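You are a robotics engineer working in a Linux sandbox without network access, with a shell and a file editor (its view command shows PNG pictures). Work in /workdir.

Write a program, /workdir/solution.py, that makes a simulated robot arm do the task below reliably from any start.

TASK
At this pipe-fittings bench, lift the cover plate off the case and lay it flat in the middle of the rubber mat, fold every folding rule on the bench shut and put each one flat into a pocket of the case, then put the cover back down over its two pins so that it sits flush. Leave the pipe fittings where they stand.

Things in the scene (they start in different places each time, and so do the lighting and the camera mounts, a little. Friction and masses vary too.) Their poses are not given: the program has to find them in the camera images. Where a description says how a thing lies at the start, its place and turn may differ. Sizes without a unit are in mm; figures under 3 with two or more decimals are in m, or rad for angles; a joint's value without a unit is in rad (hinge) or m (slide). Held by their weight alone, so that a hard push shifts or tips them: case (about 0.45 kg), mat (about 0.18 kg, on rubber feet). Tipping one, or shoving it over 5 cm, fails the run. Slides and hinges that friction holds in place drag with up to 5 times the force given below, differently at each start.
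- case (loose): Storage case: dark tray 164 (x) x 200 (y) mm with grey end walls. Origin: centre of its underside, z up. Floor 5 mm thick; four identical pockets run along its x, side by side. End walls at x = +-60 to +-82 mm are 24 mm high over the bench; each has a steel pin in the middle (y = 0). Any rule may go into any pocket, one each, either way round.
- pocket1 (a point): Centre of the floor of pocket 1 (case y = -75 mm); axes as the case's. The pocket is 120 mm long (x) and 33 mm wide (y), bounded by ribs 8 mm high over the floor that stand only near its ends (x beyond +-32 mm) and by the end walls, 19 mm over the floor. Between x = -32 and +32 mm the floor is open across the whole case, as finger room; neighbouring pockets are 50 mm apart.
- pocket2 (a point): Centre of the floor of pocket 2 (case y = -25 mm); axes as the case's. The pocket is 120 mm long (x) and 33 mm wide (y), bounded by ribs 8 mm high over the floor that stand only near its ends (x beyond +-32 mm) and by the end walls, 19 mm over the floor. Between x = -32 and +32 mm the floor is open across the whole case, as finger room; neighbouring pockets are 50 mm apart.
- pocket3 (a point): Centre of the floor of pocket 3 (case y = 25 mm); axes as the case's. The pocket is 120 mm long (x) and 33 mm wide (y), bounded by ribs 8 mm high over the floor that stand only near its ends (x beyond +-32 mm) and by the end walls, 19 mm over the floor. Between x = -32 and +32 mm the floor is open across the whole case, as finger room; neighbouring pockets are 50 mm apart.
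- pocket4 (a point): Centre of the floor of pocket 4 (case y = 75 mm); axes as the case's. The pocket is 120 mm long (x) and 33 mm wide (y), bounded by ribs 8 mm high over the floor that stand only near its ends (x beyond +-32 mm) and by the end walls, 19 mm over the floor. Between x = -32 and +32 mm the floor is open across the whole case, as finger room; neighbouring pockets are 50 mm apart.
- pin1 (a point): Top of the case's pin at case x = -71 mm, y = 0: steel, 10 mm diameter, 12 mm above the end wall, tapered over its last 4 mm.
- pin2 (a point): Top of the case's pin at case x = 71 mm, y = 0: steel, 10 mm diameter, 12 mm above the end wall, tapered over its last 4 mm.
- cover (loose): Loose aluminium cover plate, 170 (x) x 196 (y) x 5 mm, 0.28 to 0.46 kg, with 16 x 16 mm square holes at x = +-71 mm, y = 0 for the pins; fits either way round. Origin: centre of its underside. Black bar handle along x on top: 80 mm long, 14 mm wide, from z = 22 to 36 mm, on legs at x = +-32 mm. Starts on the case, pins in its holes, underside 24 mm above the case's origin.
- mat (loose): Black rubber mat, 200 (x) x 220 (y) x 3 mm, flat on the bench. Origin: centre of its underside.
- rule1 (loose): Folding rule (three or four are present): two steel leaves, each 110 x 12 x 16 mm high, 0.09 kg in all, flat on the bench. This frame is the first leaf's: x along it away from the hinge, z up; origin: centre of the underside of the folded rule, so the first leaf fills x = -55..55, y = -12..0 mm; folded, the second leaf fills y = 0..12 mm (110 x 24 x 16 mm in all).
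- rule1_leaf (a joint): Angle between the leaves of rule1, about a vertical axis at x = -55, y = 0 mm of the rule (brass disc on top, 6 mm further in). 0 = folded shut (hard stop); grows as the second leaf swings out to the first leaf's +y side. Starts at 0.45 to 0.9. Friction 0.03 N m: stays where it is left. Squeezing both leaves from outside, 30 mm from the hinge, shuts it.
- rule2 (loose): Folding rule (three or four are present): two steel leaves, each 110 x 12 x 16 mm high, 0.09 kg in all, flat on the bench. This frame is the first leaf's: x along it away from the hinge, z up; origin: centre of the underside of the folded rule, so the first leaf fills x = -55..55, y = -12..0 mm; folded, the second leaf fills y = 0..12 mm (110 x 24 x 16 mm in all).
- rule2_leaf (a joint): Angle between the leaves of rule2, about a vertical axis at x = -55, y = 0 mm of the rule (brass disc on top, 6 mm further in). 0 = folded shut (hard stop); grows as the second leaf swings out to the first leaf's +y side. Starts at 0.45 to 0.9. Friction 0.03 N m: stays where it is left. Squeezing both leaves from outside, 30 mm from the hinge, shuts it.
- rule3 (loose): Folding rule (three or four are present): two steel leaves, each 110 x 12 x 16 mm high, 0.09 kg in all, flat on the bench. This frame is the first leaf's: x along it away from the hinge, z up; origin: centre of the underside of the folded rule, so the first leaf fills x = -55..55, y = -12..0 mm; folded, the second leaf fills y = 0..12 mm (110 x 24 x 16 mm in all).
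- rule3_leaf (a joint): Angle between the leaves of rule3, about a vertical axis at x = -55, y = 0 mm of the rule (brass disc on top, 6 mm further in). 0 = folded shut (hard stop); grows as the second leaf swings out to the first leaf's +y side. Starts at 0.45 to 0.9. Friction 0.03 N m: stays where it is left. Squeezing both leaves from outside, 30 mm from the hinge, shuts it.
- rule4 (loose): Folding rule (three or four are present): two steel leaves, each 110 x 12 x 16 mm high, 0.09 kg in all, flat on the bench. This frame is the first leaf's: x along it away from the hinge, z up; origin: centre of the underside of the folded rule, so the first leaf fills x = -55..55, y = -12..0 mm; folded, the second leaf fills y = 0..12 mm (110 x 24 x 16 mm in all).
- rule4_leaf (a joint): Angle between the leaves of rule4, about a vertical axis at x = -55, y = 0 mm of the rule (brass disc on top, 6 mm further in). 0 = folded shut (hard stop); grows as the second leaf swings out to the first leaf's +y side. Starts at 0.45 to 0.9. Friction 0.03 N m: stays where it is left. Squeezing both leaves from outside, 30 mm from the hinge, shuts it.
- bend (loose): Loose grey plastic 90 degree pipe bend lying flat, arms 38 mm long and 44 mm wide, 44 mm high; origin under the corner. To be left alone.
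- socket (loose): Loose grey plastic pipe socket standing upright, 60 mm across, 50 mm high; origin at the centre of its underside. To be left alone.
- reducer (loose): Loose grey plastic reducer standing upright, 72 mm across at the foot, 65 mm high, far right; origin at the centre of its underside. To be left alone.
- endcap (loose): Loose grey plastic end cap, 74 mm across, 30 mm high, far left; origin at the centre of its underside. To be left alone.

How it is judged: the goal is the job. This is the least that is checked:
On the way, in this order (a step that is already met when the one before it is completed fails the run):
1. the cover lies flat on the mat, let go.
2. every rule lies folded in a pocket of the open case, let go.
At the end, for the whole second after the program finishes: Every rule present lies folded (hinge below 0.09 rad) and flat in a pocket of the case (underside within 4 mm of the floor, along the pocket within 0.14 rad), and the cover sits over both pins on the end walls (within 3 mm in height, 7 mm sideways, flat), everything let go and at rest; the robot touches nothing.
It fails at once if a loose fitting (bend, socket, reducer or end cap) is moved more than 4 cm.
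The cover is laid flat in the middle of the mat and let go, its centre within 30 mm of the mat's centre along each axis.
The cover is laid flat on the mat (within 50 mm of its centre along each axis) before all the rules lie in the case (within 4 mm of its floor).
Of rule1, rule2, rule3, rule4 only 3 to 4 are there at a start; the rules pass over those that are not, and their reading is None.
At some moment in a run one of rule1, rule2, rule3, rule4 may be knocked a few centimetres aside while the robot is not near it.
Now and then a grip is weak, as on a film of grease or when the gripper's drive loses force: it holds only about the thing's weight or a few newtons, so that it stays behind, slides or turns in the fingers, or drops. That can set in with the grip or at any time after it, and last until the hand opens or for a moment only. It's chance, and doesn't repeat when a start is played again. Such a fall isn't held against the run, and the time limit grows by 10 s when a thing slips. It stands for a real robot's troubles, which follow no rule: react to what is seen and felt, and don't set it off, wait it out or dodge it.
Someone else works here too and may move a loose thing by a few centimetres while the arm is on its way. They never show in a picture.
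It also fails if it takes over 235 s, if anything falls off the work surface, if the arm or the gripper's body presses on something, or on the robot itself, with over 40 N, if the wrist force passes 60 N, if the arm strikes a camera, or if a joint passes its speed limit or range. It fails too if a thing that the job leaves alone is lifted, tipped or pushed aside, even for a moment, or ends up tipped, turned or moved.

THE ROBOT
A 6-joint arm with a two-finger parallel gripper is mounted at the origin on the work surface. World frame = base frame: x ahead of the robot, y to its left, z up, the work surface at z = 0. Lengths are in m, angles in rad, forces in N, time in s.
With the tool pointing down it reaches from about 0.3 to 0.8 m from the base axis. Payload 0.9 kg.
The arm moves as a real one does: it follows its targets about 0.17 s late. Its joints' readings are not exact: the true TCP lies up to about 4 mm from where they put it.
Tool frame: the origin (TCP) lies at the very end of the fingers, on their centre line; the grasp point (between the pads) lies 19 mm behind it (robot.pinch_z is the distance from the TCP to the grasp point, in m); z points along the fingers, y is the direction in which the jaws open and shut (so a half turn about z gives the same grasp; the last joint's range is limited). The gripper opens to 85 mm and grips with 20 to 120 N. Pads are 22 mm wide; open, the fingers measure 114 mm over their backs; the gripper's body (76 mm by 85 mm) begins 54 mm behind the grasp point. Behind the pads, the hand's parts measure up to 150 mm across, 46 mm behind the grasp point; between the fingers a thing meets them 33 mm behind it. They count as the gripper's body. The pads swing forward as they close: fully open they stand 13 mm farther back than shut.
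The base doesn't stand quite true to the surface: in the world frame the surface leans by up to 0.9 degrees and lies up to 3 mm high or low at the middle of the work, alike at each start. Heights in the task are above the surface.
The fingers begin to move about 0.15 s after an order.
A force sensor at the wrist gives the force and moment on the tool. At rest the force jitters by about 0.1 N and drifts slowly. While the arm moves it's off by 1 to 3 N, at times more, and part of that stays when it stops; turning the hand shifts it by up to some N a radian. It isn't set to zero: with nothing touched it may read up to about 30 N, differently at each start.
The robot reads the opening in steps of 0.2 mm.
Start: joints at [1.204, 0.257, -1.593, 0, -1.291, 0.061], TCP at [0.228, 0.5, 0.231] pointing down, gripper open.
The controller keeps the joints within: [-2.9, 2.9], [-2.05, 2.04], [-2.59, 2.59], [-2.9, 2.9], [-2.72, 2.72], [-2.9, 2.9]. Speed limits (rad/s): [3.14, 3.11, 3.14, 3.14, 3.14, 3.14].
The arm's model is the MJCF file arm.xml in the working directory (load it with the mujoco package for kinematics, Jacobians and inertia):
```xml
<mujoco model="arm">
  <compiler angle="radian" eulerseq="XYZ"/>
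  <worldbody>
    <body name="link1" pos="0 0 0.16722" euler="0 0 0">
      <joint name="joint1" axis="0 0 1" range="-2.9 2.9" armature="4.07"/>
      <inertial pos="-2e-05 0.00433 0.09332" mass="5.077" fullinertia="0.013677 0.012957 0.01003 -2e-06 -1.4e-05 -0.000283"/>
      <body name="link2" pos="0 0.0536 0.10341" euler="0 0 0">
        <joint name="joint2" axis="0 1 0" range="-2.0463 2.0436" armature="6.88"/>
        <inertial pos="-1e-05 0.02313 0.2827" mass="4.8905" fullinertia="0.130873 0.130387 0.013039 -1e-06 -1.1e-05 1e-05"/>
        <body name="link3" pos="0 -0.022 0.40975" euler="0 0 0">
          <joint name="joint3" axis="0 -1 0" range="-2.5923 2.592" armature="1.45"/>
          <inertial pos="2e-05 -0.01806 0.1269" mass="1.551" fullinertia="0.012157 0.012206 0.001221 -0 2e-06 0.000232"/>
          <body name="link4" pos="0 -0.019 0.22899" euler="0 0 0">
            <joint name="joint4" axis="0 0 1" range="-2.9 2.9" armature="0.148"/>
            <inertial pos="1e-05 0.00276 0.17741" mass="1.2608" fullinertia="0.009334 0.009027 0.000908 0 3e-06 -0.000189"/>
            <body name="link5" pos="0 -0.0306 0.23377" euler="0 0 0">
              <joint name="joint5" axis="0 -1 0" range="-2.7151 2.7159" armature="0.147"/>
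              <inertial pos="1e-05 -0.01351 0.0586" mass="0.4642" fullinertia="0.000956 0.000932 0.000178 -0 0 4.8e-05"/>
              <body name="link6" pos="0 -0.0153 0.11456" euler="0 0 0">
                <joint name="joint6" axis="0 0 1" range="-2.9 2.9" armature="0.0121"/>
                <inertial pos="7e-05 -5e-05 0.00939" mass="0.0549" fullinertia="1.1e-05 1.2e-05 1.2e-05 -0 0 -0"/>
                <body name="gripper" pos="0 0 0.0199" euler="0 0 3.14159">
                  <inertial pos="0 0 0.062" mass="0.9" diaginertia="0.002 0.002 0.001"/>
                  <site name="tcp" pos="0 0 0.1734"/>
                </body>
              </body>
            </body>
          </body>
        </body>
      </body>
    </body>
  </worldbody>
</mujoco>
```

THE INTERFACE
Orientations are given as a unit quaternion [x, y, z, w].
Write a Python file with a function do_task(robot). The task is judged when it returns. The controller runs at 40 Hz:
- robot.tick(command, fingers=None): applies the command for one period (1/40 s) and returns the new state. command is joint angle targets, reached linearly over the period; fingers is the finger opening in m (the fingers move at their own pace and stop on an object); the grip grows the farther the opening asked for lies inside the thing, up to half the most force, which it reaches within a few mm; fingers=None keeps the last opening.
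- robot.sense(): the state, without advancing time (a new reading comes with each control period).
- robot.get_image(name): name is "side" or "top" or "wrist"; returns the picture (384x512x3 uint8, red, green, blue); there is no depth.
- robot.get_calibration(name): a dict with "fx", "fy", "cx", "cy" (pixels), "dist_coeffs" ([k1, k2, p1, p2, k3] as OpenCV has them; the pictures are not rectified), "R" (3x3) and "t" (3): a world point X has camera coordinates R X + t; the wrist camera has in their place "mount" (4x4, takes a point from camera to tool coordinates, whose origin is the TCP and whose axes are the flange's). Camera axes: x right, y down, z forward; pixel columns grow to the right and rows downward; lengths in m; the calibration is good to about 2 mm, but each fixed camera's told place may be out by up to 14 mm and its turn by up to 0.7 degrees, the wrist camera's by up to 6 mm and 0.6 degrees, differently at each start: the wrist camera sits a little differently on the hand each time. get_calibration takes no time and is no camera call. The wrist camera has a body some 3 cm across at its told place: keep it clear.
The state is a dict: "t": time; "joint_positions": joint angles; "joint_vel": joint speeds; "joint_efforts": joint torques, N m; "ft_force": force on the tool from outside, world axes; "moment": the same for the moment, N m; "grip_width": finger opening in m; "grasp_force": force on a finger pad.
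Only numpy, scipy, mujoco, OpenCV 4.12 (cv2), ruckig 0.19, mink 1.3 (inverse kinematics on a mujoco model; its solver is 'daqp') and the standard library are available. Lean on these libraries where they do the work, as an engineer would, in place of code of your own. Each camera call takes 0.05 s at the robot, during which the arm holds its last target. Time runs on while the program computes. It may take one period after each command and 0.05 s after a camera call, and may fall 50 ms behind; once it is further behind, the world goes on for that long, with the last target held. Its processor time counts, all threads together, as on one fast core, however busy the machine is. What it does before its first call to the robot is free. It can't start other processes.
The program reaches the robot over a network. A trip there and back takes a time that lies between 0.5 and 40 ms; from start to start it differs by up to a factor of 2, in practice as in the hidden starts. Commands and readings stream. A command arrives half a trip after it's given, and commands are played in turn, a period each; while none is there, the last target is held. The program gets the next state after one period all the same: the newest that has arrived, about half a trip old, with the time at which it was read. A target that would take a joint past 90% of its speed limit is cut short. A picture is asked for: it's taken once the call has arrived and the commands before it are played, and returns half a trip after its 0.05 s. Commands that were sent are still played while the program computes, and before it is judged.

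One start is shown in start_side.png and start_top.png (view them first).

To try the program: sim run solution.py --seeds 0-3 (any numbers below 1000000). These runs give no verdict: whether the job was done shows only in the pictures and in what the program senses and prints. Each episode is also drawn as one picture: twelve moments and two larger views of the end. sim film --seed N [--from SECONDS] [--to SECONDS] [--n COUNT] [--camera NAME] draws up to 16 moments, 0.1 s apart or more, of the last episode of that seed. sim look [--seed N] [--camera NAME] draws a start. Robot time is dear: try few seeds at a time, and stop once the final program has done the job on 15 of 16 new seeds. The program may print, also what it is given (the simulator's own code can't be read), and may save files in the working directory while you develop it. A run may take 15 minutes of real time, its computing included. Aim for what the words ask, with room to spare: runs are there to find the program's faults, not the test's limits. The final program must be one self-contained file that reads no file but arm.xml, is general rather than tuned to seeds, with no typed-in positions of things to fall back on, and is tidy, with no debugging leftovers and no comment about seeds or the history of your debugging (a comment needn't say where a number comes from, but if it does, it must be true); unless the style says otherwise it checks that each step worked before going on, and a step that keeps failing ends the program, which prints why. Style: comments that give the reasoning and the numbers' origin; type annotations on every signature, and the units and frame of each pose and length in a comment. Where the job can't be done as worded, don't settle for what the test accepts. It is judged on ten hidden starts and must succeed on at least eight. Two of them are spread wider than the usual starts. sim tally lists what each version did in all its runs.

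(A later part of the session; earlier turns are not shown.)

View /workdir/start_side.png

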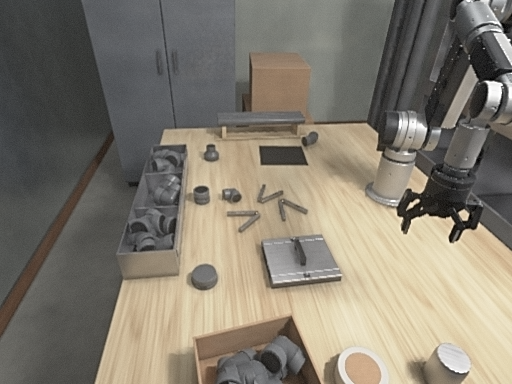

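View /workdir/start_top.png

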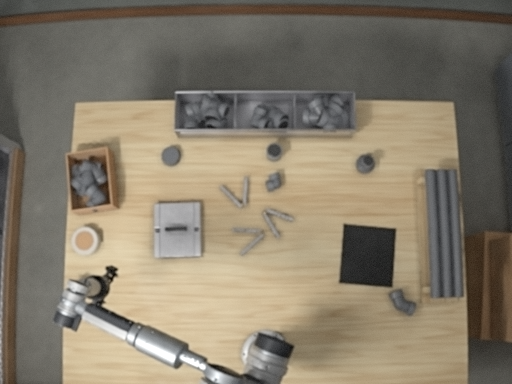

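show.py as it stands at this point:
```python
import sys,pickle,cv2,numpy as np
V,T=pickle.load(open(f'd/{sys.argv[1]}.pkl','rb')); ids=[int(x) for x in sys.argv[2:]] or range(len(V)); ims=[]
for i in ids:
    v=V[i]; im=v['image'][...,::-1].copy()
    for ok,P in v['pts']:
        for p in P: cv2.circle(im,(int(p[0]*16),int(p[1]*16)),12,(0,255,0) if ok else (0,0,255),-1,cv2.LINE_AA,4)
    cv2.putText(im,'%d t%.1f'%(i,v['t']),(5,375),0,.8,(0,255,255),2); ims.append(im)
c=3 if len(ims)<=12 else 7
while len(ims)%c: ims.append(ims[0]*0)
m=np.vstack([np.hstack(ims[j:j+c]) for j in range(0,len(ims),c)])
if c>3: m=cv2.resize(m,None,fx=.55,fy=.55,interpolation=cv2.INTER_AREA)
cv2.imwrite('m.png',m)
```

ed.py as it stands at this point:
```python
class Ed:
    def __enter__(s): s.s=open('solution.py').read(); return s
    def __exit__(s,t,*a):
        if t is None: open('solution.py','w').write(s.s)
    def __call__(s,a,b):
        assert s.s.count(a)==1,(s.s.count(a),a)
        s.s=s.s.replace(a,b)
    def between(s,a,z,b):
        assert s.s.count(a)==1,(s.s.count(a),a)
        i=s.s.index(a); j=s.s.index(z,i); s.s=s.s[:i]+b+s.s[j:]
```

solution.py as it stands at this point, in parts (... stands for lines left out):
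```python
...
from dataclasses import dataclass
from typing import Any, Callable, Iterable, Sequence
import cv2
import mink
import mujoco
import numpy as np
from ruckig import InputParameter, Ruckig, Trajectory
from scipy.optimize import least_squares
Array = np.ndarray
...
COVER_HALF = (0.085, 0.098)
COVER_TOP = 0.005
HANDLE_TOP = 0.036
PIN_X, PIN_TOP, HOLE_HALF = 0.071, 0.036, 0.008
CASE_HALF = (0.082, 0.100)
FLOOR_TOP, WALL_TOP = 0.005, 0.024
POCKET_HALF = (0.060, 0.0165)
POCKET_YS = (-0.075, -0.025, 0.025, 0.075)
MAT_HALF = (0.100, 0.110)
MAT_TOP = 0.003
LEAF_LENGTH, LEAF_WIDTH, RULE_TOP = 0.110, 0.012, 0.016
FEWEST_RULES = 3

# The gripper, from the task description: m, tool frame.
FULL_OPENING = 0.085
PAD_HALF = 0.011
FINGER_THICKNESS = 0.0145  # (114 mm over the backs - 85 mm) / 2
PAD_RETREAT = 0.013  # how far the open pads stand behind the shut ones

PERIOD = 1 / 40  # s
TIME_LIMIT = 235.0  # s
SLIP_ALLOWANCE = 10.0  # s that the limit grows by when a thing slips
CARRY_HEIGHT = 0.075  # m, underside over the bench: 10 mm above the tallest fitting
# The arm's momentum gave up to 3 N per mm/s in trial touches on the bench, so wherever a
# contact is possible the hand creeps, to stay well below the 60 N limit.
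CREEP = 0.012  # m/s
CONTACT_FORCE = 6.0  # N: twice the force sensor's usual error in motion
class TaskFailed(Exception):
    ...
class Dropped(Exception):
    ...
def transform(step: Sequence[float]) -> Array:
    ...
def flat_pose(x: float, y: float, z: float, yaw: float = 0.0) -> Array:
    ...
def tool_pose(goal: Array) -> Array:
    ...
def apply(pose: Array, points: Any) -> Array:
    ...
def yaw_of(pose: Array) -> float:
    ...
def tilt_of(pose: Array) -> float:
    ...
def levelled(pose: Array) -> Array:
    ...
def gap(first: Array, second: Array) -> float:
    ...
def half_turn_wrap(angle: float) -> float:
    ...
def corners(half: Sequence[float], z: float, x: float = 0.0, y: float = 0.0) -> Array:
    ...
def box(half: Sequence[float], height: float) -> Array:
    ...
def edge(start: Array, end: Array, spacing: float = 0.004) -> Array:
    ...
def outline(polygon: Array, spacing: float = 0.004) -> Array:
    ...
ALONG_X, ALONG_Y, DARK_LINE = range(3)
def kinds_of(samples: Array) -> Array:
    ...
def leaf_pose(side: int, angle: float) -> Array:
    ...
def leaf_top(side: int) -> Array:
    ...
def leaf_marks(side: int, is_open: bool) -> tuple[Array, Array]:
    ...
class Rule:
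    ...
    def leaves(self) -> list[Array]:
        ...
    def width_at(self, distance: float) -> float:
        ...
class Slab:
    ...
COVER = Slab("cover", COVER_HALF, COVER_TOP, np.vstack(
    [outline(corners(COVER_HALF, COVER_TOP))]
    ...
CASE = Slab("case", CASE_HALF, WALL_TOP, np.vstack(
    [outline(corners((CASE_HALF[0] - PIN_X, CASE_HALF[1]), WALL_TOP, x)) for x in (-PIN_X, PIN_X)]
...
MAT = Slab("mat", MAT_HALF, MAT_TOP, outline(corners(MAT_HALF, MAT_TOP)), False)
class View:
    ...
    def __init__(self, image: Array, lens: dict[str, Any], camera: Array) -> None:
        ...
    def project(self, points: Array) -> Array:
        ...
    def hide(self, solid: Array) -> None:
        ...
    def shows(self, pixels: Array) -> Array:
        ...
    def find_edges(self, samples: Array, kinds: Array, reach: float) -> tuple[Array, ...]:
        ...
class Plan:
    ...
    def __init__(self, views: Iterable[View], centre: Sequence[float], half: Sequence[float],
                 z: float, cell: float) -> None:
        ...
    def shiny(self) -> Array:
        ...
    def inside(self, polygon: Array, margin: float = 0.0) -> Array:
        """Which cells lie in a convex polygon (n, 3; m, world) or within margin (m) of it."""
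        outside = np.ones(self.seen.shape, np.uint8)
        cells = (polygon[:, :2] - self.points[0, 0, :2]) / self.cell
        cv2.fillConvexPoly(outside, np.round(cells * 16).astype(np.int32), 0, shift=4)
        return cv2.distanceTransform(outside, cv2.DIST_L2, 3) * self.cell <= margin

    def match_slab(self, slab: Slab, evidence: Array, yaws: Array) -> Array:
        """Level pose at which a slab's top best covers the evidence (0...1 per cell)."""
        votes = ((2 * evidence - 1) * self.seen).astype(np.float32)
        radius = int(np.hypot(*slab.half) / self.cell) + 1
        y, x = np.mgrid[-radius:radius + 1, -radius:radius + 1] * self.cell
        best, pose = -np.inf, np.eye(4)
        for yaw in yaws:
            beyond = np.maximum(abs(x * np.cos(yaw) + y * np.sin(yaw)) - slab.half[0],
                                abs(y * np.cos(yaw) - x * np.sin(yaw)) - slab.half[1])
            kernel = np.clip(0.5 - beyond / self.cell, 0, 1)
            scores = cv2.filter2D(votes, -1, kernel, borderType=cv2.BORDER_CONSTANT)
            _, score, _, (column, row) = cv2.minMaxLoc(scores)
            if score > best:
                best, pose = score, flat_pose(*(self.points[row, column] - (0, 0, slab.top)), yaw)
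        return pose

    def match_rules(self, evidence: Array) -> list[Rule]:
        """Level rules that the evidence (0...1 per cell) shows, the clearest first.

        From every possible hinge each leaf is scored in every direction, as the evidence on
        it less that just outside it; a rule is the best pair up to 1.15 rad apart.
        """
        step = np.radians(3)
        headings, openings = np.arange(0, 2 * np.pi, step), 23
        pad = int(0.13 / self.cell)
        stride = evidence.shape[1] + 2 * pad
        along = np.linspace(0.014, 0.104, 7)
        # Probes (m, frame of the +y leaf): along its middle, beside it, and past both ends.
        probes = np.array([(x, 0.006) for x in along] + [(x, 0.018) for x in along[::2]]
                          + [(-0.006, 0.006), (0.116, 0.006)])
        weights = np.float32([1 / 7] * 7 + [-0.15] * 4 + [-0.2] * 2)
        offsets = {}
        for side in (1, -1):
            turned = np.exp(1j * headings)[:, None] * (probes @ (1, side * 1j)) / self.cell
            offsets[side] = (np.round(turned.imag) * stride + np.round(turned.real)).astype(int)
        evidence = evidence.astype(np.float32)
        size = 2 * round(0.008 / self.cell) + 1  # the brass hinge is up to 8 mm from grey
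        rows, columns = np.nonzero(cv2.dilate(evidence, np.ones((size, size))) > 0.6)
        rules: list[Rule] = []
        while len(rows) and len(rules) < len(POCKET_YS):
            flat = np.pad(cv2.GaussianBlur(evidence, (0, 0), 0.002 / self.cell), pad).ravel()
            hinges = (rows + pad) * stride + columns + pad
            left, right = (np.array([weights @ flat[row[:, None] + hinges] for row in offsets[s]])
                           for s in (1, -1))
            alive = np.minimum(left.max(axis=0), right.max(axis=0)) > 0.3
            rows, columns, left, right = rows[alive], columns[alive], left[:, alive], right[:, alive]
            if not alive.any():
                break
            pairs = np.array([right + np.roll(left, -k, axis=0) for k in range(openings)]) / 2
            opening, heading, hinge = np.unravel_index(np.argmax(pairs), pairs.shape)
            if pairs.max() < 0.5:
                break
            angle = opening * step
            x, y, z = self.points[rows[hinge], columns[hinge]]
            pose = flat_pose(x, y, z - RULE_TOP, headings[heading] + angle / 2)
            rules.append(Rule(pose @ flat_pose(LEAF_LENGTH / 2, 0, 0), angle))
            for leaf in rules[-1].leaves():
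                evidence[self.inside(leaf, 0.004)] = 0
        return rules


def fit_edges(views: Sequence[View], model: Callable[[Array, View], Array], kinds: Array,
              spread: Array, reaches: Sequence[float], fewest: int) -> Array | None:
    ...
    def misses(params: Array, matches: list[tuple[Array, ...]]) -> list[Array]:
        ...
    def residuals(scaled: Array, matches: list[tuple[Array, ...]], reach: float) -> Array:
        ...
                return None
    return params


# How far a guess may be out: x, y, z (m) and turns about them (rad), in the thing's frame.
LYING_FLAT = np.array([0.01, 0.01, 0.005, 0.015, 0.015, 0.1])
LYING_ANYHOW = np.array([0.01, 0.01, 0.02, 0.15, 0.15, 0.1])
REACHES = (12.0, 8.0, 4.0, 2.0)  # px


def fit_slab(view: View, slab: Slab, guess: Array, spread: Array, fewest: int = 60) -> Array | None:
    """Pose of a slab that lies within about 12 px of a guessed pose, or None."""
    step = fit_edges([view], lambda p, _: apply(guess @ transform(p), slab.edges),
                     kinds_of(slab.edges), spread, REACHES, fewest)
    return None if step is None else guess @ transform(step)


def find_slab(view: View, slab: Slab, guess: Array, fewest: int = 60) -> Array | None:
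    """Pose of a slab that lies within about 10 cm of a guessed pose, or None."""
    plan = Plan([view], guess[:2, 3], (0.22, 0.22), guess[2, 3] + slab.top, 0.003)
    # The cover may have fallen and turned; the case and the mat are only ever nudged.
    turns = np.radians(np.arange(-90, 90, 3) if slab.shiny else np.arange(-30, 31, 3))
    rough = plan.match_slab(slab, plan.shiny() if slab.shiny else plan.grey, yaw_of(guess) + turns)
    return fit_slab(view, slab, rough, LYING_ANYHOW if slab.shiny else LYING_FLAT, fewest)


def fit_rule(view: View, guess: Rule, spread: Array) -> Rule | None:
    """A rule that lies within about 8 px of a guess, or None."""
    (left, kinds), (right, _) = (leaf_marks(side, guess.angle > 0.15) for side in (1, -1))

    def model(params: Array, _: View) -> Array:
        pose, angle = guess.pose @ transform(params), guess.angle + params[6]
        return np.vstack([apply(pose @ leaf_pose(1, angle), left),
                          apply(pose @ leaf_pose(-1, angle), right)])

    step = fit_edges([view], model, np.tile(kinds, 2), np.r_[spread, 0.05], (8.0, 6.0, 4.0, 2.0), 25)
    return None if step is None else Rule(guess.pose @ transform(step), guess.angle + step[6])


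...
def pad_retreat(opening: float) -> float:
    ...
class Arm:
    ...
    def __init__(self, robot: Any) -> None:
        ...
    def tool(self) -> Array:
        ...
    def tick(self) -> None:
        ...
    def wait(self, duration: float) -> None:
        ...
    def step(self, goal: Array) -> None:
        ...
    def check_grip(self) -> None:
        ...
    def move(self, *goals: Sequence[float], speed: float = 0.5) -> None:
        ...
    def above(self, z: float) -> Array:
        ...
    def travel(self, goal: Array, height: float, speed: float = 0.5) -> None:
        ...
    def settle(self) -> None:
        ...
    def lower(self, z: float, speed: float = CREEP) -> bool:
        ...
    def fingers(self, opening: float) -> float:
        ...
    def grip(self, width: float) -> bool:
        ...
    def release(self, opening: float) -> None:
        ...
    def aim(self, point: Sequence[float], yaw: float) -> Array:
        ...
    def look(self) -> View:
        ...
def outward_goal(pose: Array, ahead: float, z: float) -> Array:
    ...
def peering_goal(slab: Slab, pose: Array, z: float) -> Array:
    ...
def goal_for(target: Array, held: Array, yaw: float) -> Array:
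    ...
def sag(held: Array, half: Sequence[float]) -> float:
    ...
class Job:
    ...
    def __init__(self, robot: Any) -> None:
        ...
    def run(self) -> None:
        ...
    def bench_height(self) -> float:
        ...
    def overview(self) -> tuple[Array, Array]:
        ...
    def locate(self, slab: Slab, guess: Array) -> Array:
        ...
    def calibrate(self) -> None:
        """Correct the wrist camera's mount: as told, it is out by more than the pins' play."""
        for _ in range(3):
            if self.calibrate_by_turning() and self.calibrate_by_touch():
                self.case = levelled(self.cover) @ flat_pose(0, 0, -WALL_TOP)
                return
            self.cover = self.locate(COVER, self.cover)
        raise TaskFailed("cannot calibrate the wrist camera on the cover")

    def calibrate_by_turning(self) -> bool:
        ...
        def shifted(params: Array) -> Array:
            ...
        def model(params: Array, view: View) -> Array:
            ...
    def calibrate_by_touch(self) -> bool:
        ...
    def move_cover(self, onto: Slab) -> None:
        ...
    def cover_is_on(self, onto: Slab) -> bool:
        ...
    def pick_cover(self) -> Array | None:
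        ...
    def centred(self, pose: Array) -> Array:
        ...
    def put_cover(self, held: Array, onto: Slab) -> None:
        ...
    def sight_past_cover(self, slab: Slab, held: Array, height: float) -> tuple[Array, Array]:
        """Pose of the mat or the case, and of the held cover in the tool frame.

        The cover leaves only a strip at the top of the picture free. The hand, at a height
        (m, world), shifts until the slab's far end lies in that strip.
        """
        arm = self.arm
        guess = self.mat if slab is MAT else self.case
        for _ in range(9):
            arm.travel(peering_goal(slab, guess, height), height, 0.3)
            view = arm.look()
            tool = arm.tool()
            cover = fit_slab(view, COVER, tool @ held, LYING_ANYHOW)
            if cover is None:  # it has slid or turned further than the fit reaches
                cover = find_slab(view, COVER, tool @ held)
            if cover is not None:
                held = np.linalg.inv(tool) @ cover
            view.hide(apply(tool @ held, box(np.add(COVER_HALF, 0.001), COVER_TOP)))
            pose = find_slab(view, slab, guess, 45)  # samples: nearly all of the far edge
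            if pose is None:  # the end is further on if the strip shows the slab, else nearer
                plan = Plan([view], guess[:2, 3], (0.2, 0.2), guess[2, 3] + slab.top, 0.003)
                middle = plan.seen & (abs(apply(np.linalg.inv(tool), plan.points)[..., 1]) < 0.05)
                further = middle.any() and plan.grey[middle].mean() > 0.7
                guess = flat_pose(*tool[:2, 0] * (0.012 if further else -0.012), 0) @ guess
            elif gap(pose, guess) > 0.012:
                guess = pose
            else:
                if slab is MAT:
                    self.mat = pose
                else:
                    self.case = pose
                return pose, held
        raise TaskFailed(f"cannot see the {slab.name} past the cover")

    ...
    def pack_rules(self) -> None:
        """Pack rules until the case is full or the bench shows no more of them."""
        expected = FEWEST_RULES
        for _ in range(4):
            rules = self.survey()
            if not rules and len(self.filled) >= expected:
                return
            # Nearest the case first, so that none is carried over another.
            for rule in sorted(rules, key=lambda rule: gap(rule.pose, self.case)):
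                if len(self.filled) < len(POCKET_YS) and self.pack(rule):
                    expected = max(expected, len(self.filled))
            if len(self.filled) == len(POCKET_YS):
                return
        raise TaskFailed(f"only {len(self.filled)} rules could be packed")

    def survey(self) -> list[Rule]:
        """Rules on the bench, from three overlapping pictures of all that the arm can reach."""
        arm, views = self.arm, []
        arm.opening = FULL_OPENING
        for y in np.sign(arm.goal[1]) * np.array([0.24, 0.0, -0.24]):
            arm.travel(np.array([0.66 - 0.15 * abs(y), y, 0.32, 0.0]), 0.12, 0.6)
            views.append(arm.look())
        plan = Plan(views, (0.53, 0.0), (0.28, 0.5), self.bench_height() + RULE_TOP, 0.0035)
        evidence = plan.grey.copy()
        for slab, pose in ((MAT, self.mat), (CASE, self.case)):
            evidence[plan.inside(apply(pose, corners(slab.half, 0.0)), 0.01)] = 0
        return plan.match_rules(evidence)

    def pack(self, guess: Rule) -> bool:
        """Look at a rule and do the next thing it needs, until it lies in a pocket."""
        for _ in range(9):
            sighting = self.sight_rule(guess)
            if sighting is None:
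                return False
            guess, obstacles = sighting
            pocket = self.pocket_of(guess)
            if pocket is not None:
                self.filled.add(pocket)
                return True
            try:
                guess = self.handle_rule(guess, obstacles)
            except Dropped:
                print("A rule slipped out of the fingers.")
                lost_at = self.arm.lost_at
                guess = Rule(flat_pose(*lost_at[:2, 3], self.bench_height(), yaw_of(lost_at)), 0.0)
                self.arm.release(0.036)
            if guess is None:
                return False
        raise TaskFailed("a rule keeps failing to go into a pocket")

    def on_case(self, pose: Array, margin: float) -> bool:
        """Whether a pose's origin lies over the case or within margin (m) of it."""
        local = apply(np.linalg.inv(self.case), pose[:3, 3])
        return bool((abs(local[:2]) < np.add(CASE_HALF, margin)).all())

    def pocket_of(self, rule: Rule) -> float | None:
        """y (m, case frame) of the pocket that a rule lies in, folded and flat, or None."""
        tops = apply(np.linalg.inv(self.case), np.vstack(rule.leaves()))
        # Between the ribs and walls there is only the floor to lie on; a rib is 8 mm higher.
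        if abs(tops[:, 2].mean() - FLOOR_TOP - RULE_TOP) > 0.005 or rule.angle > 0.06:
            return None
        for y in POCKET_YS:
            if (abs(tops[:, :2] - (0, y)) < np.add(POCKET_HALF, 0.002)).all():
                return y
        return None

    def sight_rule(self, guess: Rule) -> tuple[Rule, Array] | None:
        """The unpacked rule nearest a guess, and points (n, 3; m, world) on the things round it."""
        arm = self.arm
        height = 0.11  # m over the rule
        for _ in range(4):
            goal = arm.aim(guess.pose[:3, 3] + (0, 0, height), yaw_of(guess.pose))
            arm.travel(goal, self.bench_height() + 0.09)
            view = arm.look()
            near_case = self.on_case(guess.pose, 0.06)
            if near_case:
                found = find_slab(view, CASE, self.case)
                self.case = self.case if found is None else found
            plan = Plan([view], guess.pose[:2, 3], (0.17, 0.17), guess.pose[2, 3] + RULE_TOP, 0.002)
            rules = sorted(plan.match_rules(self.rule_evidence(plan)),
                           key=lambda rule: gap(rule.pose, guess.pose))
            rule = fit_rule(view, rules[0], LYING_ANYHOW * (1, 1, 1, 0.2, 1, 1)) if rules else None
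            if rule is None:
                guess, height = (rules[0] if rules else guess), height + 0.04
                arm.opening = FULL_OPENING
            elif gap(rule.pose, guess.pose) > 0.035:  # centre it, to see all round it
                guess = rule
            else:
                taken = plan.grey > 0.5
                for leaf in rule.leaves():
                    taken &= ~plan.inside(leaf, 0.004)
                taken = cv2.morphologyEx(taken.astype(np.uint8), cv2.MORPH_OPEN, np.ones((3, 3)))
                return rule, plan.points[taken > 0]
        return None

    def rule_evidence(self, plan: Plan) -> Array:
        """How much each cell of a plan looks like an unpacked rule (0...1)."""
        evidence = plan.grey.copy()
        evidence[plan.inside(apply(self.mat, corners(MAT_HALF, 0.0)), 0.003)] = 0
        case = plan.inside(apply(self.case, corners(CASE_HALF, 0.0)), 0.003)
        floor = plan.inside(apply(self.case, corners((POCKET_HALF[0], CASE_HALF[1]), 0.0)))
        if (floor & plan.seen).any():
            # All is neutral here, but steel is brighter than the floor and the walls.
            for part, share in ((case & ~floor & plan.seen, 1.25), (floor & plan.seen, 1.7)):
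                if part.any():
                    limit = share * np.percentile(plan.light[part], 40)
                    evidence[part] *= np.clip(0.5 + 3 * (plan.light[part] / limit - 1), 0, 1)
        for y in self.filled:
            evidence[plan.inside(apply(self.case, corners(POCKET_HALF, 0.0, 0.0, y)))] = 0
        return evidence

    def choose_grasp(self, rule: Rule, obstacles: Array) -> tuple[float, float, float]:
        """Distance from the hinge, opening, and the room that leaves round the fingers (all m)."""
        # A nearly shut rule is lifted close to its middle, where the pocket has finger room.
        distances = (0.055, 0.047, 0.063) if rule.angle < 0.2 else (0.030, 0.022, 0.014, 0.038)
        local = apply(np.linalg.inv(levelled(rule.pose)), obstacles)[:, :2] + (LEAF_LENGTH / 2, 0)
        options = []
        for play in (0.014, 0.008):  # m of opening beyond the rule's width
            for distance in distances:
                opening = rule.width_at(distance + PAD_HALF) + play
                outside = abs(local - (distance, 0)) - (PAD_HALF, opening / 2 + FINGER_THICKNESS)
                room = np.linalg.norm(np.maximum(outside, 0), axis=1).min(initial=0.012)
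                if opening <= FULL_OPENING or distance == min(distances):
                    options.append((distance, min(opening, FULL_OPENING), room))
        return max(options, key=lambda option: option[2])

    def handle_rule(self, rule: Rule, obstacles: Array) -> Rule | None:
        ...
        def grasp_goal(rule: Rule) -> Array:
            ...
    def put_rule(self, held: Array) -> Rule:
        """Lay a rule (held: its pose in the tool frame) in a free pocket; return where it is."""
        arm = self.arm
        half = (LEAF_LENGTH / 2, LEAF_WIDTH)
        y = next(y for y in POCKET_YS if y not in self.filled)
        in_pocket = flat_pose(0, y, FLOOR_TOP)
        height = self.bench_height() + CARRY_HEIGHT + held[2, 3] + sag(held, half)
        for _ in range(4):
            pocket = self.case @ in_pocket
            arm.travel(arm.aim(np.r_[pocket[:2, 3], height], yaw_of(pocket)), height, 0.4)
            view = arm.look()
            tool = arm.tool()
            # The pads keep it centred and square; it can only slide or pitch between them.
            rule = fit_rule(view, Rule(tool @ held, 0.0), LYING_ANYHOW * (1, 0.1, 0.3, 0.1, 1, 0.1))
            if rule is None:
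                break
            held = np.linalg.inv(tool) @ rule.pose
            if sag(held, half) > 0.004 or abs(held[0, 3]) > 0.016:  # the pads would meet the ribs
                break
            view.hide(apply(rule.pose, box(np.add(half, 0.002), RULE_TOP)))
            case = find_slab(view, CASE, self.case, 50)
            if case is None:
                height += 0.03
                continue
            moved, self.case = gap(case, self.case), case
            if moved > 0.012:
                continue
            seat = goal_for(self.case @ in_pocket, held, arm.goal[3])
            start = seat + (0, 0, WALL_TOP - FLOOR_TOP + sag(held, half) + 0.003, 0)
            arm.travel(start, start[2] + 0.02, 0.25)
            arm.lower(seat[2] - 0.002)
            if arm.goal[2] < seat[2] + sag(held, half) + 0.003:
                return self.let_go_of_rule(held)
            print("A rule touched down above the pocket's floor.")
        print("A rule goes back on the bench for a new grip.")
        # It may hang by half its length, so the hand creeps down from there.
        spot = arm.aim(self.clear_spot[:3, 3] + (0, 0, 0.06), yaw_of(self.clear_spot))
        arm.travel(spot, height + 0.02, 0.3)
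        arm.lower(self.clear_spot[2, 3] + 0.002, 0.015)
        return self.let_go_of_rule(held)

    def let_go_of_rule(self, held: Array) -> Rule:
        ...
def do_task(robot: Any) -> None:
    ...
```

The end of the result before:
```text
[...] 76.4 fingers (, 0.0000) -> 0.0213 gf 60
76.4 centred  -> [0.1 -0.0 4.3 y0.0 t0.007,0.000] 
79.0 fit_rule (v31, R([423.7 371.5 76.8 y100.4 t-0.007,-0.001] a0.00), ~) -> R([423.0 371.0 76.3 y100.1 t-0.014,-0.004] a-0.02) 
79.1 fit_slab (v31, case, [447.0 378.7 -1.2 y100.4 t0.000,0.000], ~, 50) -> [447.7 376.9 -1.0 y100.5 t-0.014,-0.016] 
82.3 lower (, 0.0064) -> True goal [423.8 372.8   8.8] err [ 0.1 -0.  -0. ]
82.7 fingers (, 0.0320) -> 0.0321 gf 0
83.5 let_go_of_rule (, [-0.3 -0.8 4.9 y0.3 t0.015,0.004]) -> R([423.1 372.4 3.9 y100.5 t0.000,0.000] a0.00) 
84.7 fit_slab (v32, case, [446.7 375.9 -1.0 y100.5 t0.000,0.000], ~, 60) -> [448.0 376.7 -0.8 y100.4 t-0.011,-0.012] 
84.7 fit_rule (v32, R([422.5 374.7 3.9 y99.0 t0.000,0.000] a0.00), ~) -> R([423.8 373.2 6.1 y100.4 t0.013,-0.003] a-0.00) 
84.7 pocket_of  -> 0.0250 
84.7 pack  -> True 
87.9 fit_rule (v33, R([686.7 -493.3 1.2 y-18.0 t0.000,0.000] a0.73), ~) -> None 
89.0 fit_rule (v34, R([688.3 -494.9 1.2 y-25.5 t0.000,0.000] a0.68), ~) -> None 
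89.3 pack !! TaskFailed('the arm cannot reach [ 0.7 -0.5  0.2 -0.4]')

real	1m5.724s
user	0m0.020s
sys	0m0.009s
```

```bash
cd /workdir; python show.py 429.2096 5 6 9 12 13 14 19 20 25 31 32 33
```

View /workdir/m.png

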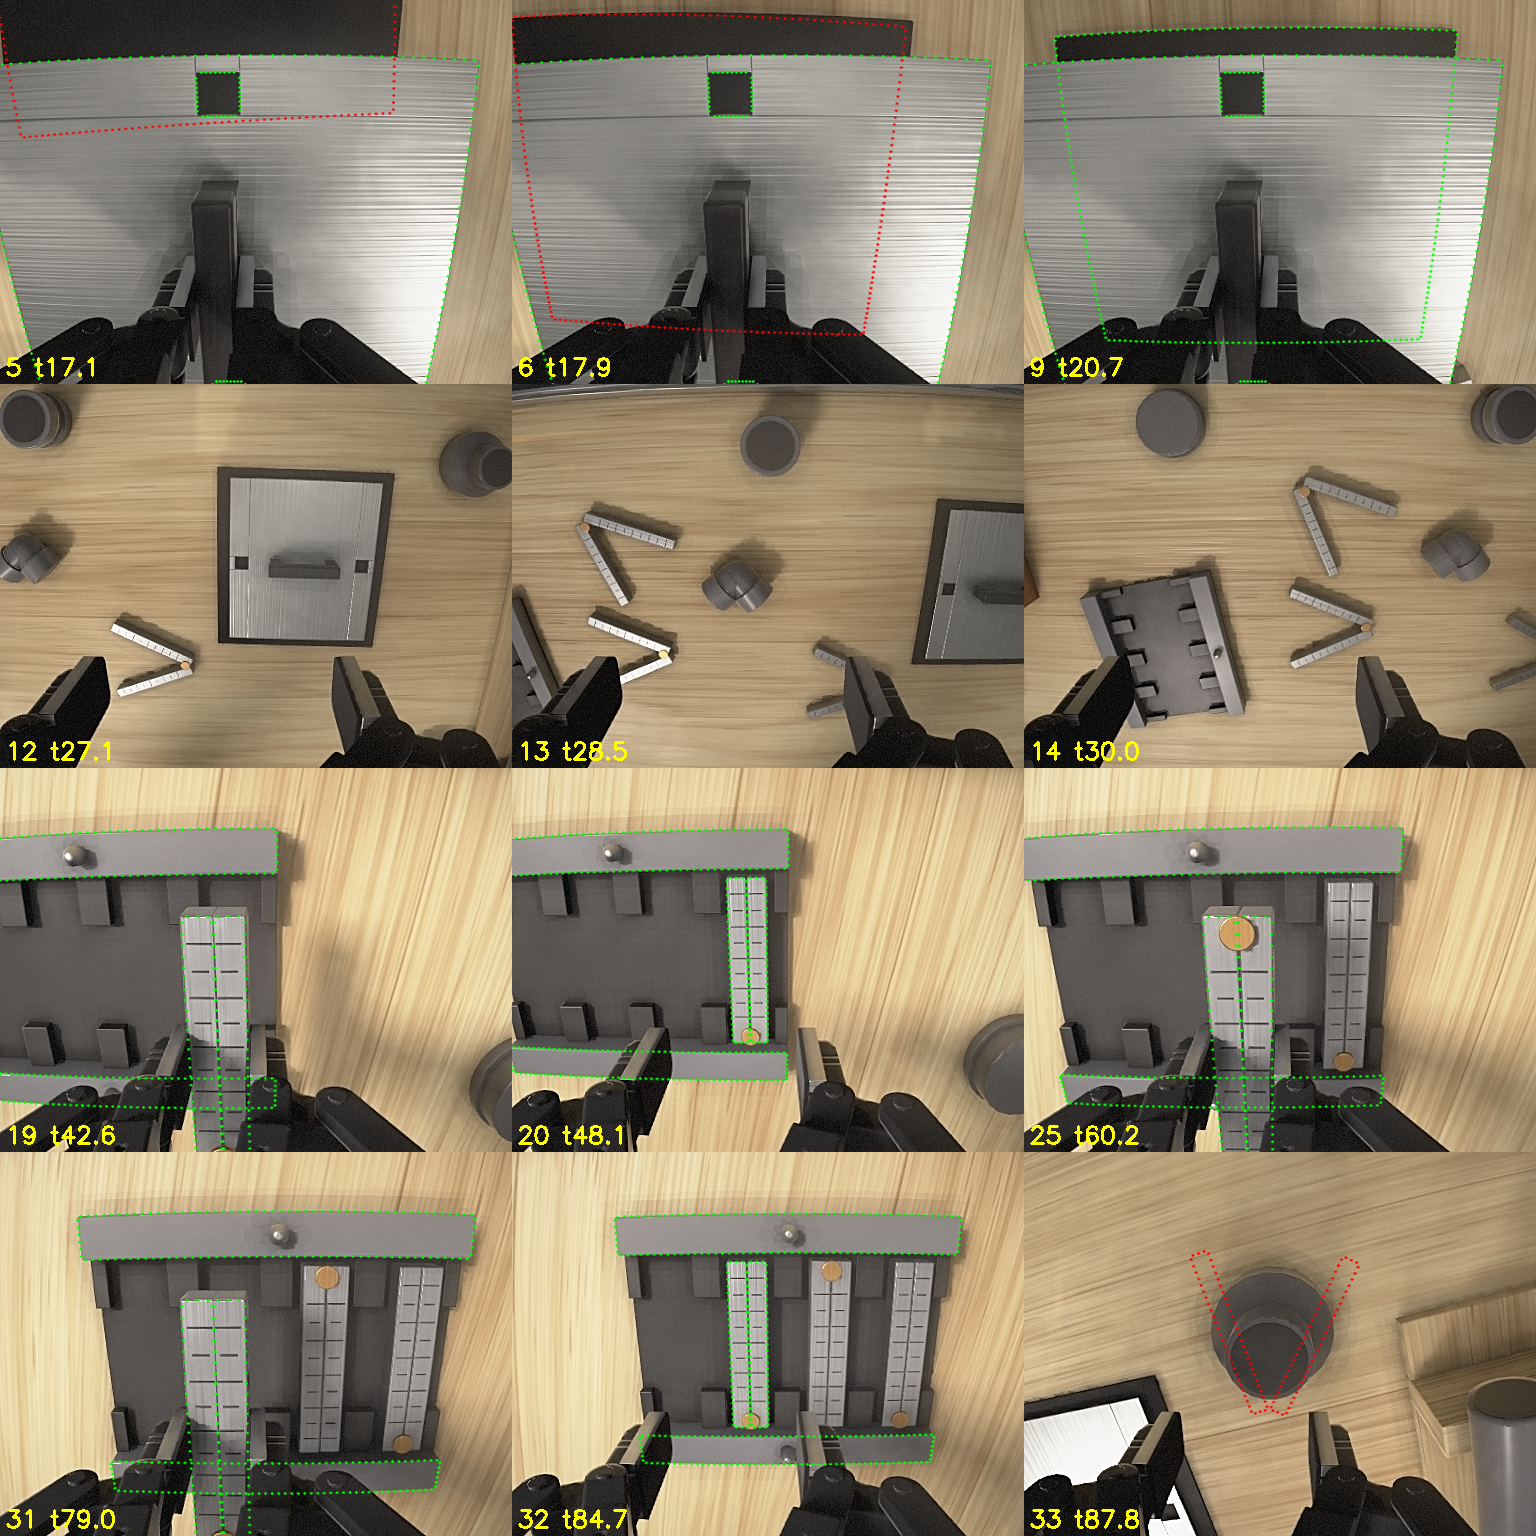

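```bash
cd /workdir; python - <<'EOF'
from ed import Ed
with Ed() as rep:
    rep.between("    def match_slab(","    def match_rules",'''    def slim(self) -> Array:
        """The grey map without what is over 50 mm across: the round fittings, case and mat."""
        size = 2 * round(0.025 / self.cell) + 1
        disc = cv2.getStructuringElement(cv2.MORPH_ELLIPSE, (size, size))
        return cv2.morphologyEx(self.grey, cv2.MORPH_TOPHAT, disc)

    def match_slab(self, slab: Slab, evidence: Array, yaws: Array) -> Array:
        """Level pose at which a slab's top best covers the evidence (0...1 per cell).

        Where too little is seen to decide, the middle of the plan and of the yaws (rad) wins.
        """
        votes = ((2 * evidence - 1) * self.seen).astype(np.float32)
        off_centre = np.linalg.norm(self.points - self.points.mean(axis=(0, 1)), axis=2) / self.cell
        radius = int(np.hypot(*slab.half) / self.cell) + 1
        y, x = np.mgrid[-radius:radius + 1, -radius:radius + 1] * self.cell
        best, pose = -np.inf, np.eye(4)
        for yaw in yaws:
            beyond = np.maximum(abs(x * np.cos(yaw) + y * np.sin(yaw)) - slab.half[0],
                                abs(y * np.cos(yaw) - x * np.sin(yaw)) - slab.half[1])
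            kernel = np.clip(0.5 - beyond / self.cell, 0, 1)
            scores = cv2.filter2D(votes, -1, kernel, borderType=cv2.BORDER_CONSTANT)
            scores = scores - 0.5 * (off_centre + radius * abs(yaw - yaws.mean()))
            _, score, _, (column, row) = cv2.minMaxLoc(scores)
            if score > best:
                best, pose = score, flat_pose(*(self.points[row, column] - (0, 0, slab.top)), yaw)
        return pose

''')
    rep.between("def find_slab(","def fit_rule",'''def rough_slab(view: View, slab: Slab, guess: Array) -> Array:
    """Level pose, to a few mm, of a slab that lies within about 10 cm of a guessed pose."""
    plan = Plan([view], guess[:2, 3], (0.22, 0.22), guess[2, 3] + slab.top, 0.003)
    # The cover may have fallen and turned; the case and the mat are only ever nudged.
    turns = np.radians(np.arange(-90, 91, 3) if slab.shiny else np.arange(-30, 31, 3))
    return plan.match_slab(slab, plan.shiny() if slab.shiny else plan.grey, yaw_of(guess) + turns)


def find_slab(view: View, slab: Slab, guess: Array) -> Array | None:
    """Exact pose of a slab that lies within about 10 cm of a guessed pose, or None."""
    spread = LYING_ANYHOW if slab.shiny else LYING_FLAT
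    return fit_slab(view, slab, rough_slab(view, slab, guess), spread)


''')
    rep("spread: Array, fewest: int = 60) -> Array | None:","spread: Array) -> Array | None:")
    rep('''    step = fit_edges([view], lambda p, _: apply(guess @ transform(p), slab.edges),
                     kinds_of(slab.edges), spread, REACHES, fewest)''','''    step = fit_edges([view], lambda p, _: apply(guess @ transform(p), slab.edges),
                     kinds_of(slab.edges), spread, REACHES, 45)  # 45 samples: nearly a whole side''')
    rep("REACHES = (12.0, 8.0, 4.0, 2.0)","REACHES = (14.0, 10.0, 6.0, 3.0, 2.0)")
    rep("within about 12 px","within about 14 px")
    rep("find_slab(view, CASE, self.case, 50)","find_slab(view, CASE, self.case)")
    rep.between("            pose = find_slab(view, slab, guess, 45)","            else:\n                if slab is MAT",'''            rough = rough_slab(view, slab, guess)
            pose = fit_slab(view, slab, rough, LYING_FLAT)
            if pose is None:  # the end is not in the strip; the rough match shows which way it is
                guess = rough
            elif gap(pose, guess) > 0.012:
                guess = pose
''')
    rep('''        for _ in range(3):
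            if self.calibrate_by_turning() and self.calibrate_by_touch():
''','''        from_the_top = self.cover
        for _ in range(3):
            if self.calibrate_by_turning() and self.calibrate_by_touch():
                # The top camera is out by much the same at the mat as at the cover.
                self.mat[:3, 3] += np.clip((self.cover - from_the_top)[:3, 3], -0.025, 0.025)
''')
    rep.between("        expected = FEWEST_RULES","    def survey",'''        expected = FEWEST_RULES
        for _ in range(4):
            packed_before, rules_met = len(self.filled), 0
            # Nearest the case first, so that none is carried over another.
            for guess in sorted(self.survey(), key=lambda rule: gap(rule.pose, self.case)):
                rules_met += self.pack(guess)
                if len(self.filled) == len(POCKET_YS):
                    return
            expected = max(expected, len(self.filled) + (len(self.filled) < packed_before + rules_met))
            if not rules_met and len(self.filled) >= expected:
                return
        raise TaskFailed(f"only {len(self.filled)} rules could be packed")

''')
    rep("        evidence = plan.grey.copy()\n        for slab, pose in ((MAT, self.mat), (CASE, self.case)):\n            evidence[plan.inside(apply(pose, corners(slab.half, 0.0)), 0.01)] = 0\n        return plan.match_rules(evidence)","        return plan.match_rules(self.rule_evidence(plan))")
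    rep.between("    def pack(self","    def on_case",'''    def pack(self, guess: Rule) -> bool:
        """Look at a rule and do the next thing it needs, until it lies in a pocket.

        A rule that gets lost or is boxed in is left to the next survey. Returns whether
        there was a rule at all.
        """
        for looks in range(9):
            sighting = self.sight_rule(guess)
            if sighting is None:
                return looks > 0
            rule, obstacles = sighting
            pocket = self.pocket_of(rule)
            if pocket is not None:
                self.filled.add(pocket)
                return True
            try:
                guess = self.handle_rule(rule, obstacles)
            except Dropped:
                print("A rule slipped out of the fingers.")
                lost_at = self.arm.lost_at
                guess = Rule(flat_pose(*lost_at[:2, 3], self.bench_height(), yaw_of(lost_at)), 0.0)
                self.arm.release(0.036)
            if guess is None:
                return True
        raise TaskFailed("a rule keeps failing to go into a pocket")

''')
    rep.between("    def sight_rule(","    def choose_grasp",'''    def sight_rule(self, guess: Rule) -> tuple[Rule, Array] | None:
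        """The unpacked rule nearest a guess, and points (n, 3; m, world) on the things round it."""
        arm = self.arm
        height = 0.11  # m over the rule
        while height < 0.2:
            point = guess.pose[:3, 3] + (0, 0, height)
            point[:2] *= np.clip(np.hypot(*point[:2]), *REACH) / np.hypot(*point[:2])
            arm.travel(arm.aim(point, yaw_of(guess.pose)), self.bench_height() + 0.09)
            view = arm.look()
            if self.on_case(guess.pose, 0.06):
                found = find_slab(view, CASE, self.case)
                self.case = self.case if found is None else found
            plan = Plan([view], guess.pose[:2, 3], (0.17, 0.17), guess.pose[2, 3] + RULE_TOP, 0.002)
            rule = self.nearest_rule(view, plan, guess)
            if rule is None:  # step back for a wider view
                height += 0.04
                arm.opening = FULL_OPENING
            elif gap(rule.pose, guess.pose) > 0.035:  # centre it, to see all round it
                guess, height = rule, height + 0.005
            else:
                taken = plan.grey > 0.5
                for leaf in rule.leaves():
                    taken &= ~plan.inside(leaf, 0.004)
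                taken = cv2.morphologyEx(taken.astype(np.uint8), cv2.MORPH_OPEN, np.ones((3, 3)))
                return rule, plan.points[taken > 0]
        return None

    def nearest_rule(self, view: View, plan: Plan, guess: Rule) -> Rule | None:
        """The unpacked rule in a view that is nearest a guess, fitted exactly, or None."""
        matches = plan.match_rules(self.rule_evidence(plan))
        for start in sorted(matches, key=lambda rule: gap(rule.pose, guess.pose)) + [guess]:
            # It may lean on something by its end; it is too narrow for a roll to be measured.
            rule = fit_rule(view, start, LYING_ANYHOW * (1, 1, 1, 0.2, 1, 1))
            if rule is not None and self.pocket_of(rule) not in self.filled:
                return rule
        return None

    def rule_evidence(self, plan: Plan) -> Array:
        """How much each cell of a plan looks like an unpacked rule (0...1)."""
        evidence = plan.slim()
        evidence[plan.inside(apply(self.mat, corners(MAT_HALF, 0.0)), 0.003)] = 0
        case = plan.inside(apply(self.case, corners(CASE_HALF, 0.0)), 0.003) & plan.seen
        floor = plan.inside(apply(self.case, corners((POCKET_HALF[0], CASE_HALF[1]), 0.0))) & case
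        # All is neutral on the case, but steel is brighter than the floor or wall round it.
        for part in (floor, case & ~floor):
            if part.any():
                ratio = plan.light[part] / np.percentile(plan.light[part], 40)
                evidence[part] = plan.grey[part] * np.clip((ratio - 1.1) / 0.3, 0, 1)
        for y in self.filled:
            evidence[plan.inside(apply(self.case, corners(POCKET_HALF, 0.0, 0.0, y)), 0.004)] = 0
        return evidence

''')
    rep("PERIOD = 1 / 40  # s\n","REACH = (0.28, 0.80)  # m from the base axis, with the tool pointing down\nPERIOD = 1 / 40  # s\n")
EOF
time sim run dev.py --seeds 1-4
```

```text
seed 1: ran (113.31 s, 4.15 s of it while the program computed)
  peaks (forces smoothed over 0.04 s; joint_speed as a share of its limit): {'wrist_N': 28.65, 'joint_speed': 0.63}; upsets: ['rule3 knocked at 43.6 s']
  printed:
    Done: 3 rules are packed and the cover is back on.
    key 429.2096
seed 2: ran (109.57 s, 3.15 s of it while the program computed)
  peaks (forces smoothed over 0.04 s; joint_speed as a share of its limit): {'wrist_N': 29.32, 'joint_speed': 0.56}; upsets: ['mat was moved 19 mm at 16.1 s', 'rule4 knocked at 46.0 s']
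  printed:
    Done: 3 rules are packed and the cover is back on.
    key 383.2281
seed 3: ran (79.96 s, 2.9 s of it while the program computed)
  peaks (forces smoothed over 0.04 s; joint_speed as a share of its limit): {'wrist_N': 49.76, 'joint_speed': 0.52}; upsets: ['mat was moved 25 mm at 15.9 s', 'rule4 knocked at 28.8 s']
  printed:
    The cover touched down too early.
    Stopped: cannot get the cover onto the mat.
    key 388.6925
seed 4: stopped at 46.11 s: the force at the wrist passed 60 N (46.11 s, 1.6 s of it while the program computed)
  peaks (forces smoothed over 0.04 s; joint_speed as a share of its limit): {'wrist_N': 60.29, 'joint_speed': 0.52}
  printed:
    The cover slipped out of the fingers.
    key 403.8268
seed 1 drawn, picture: /workdir/pics/film_8_1.png
seed 2 drawn, picture: /workdir/pics/film_8_2.png
seed 3 drawn, picture: /workdir/pics/film_8_3.png
seed 4 drawn, picture: /workdir/pics/film_8_4.png
4 run

real	1m34.820s
user	0m0.029s
sys	0m0.000s
```

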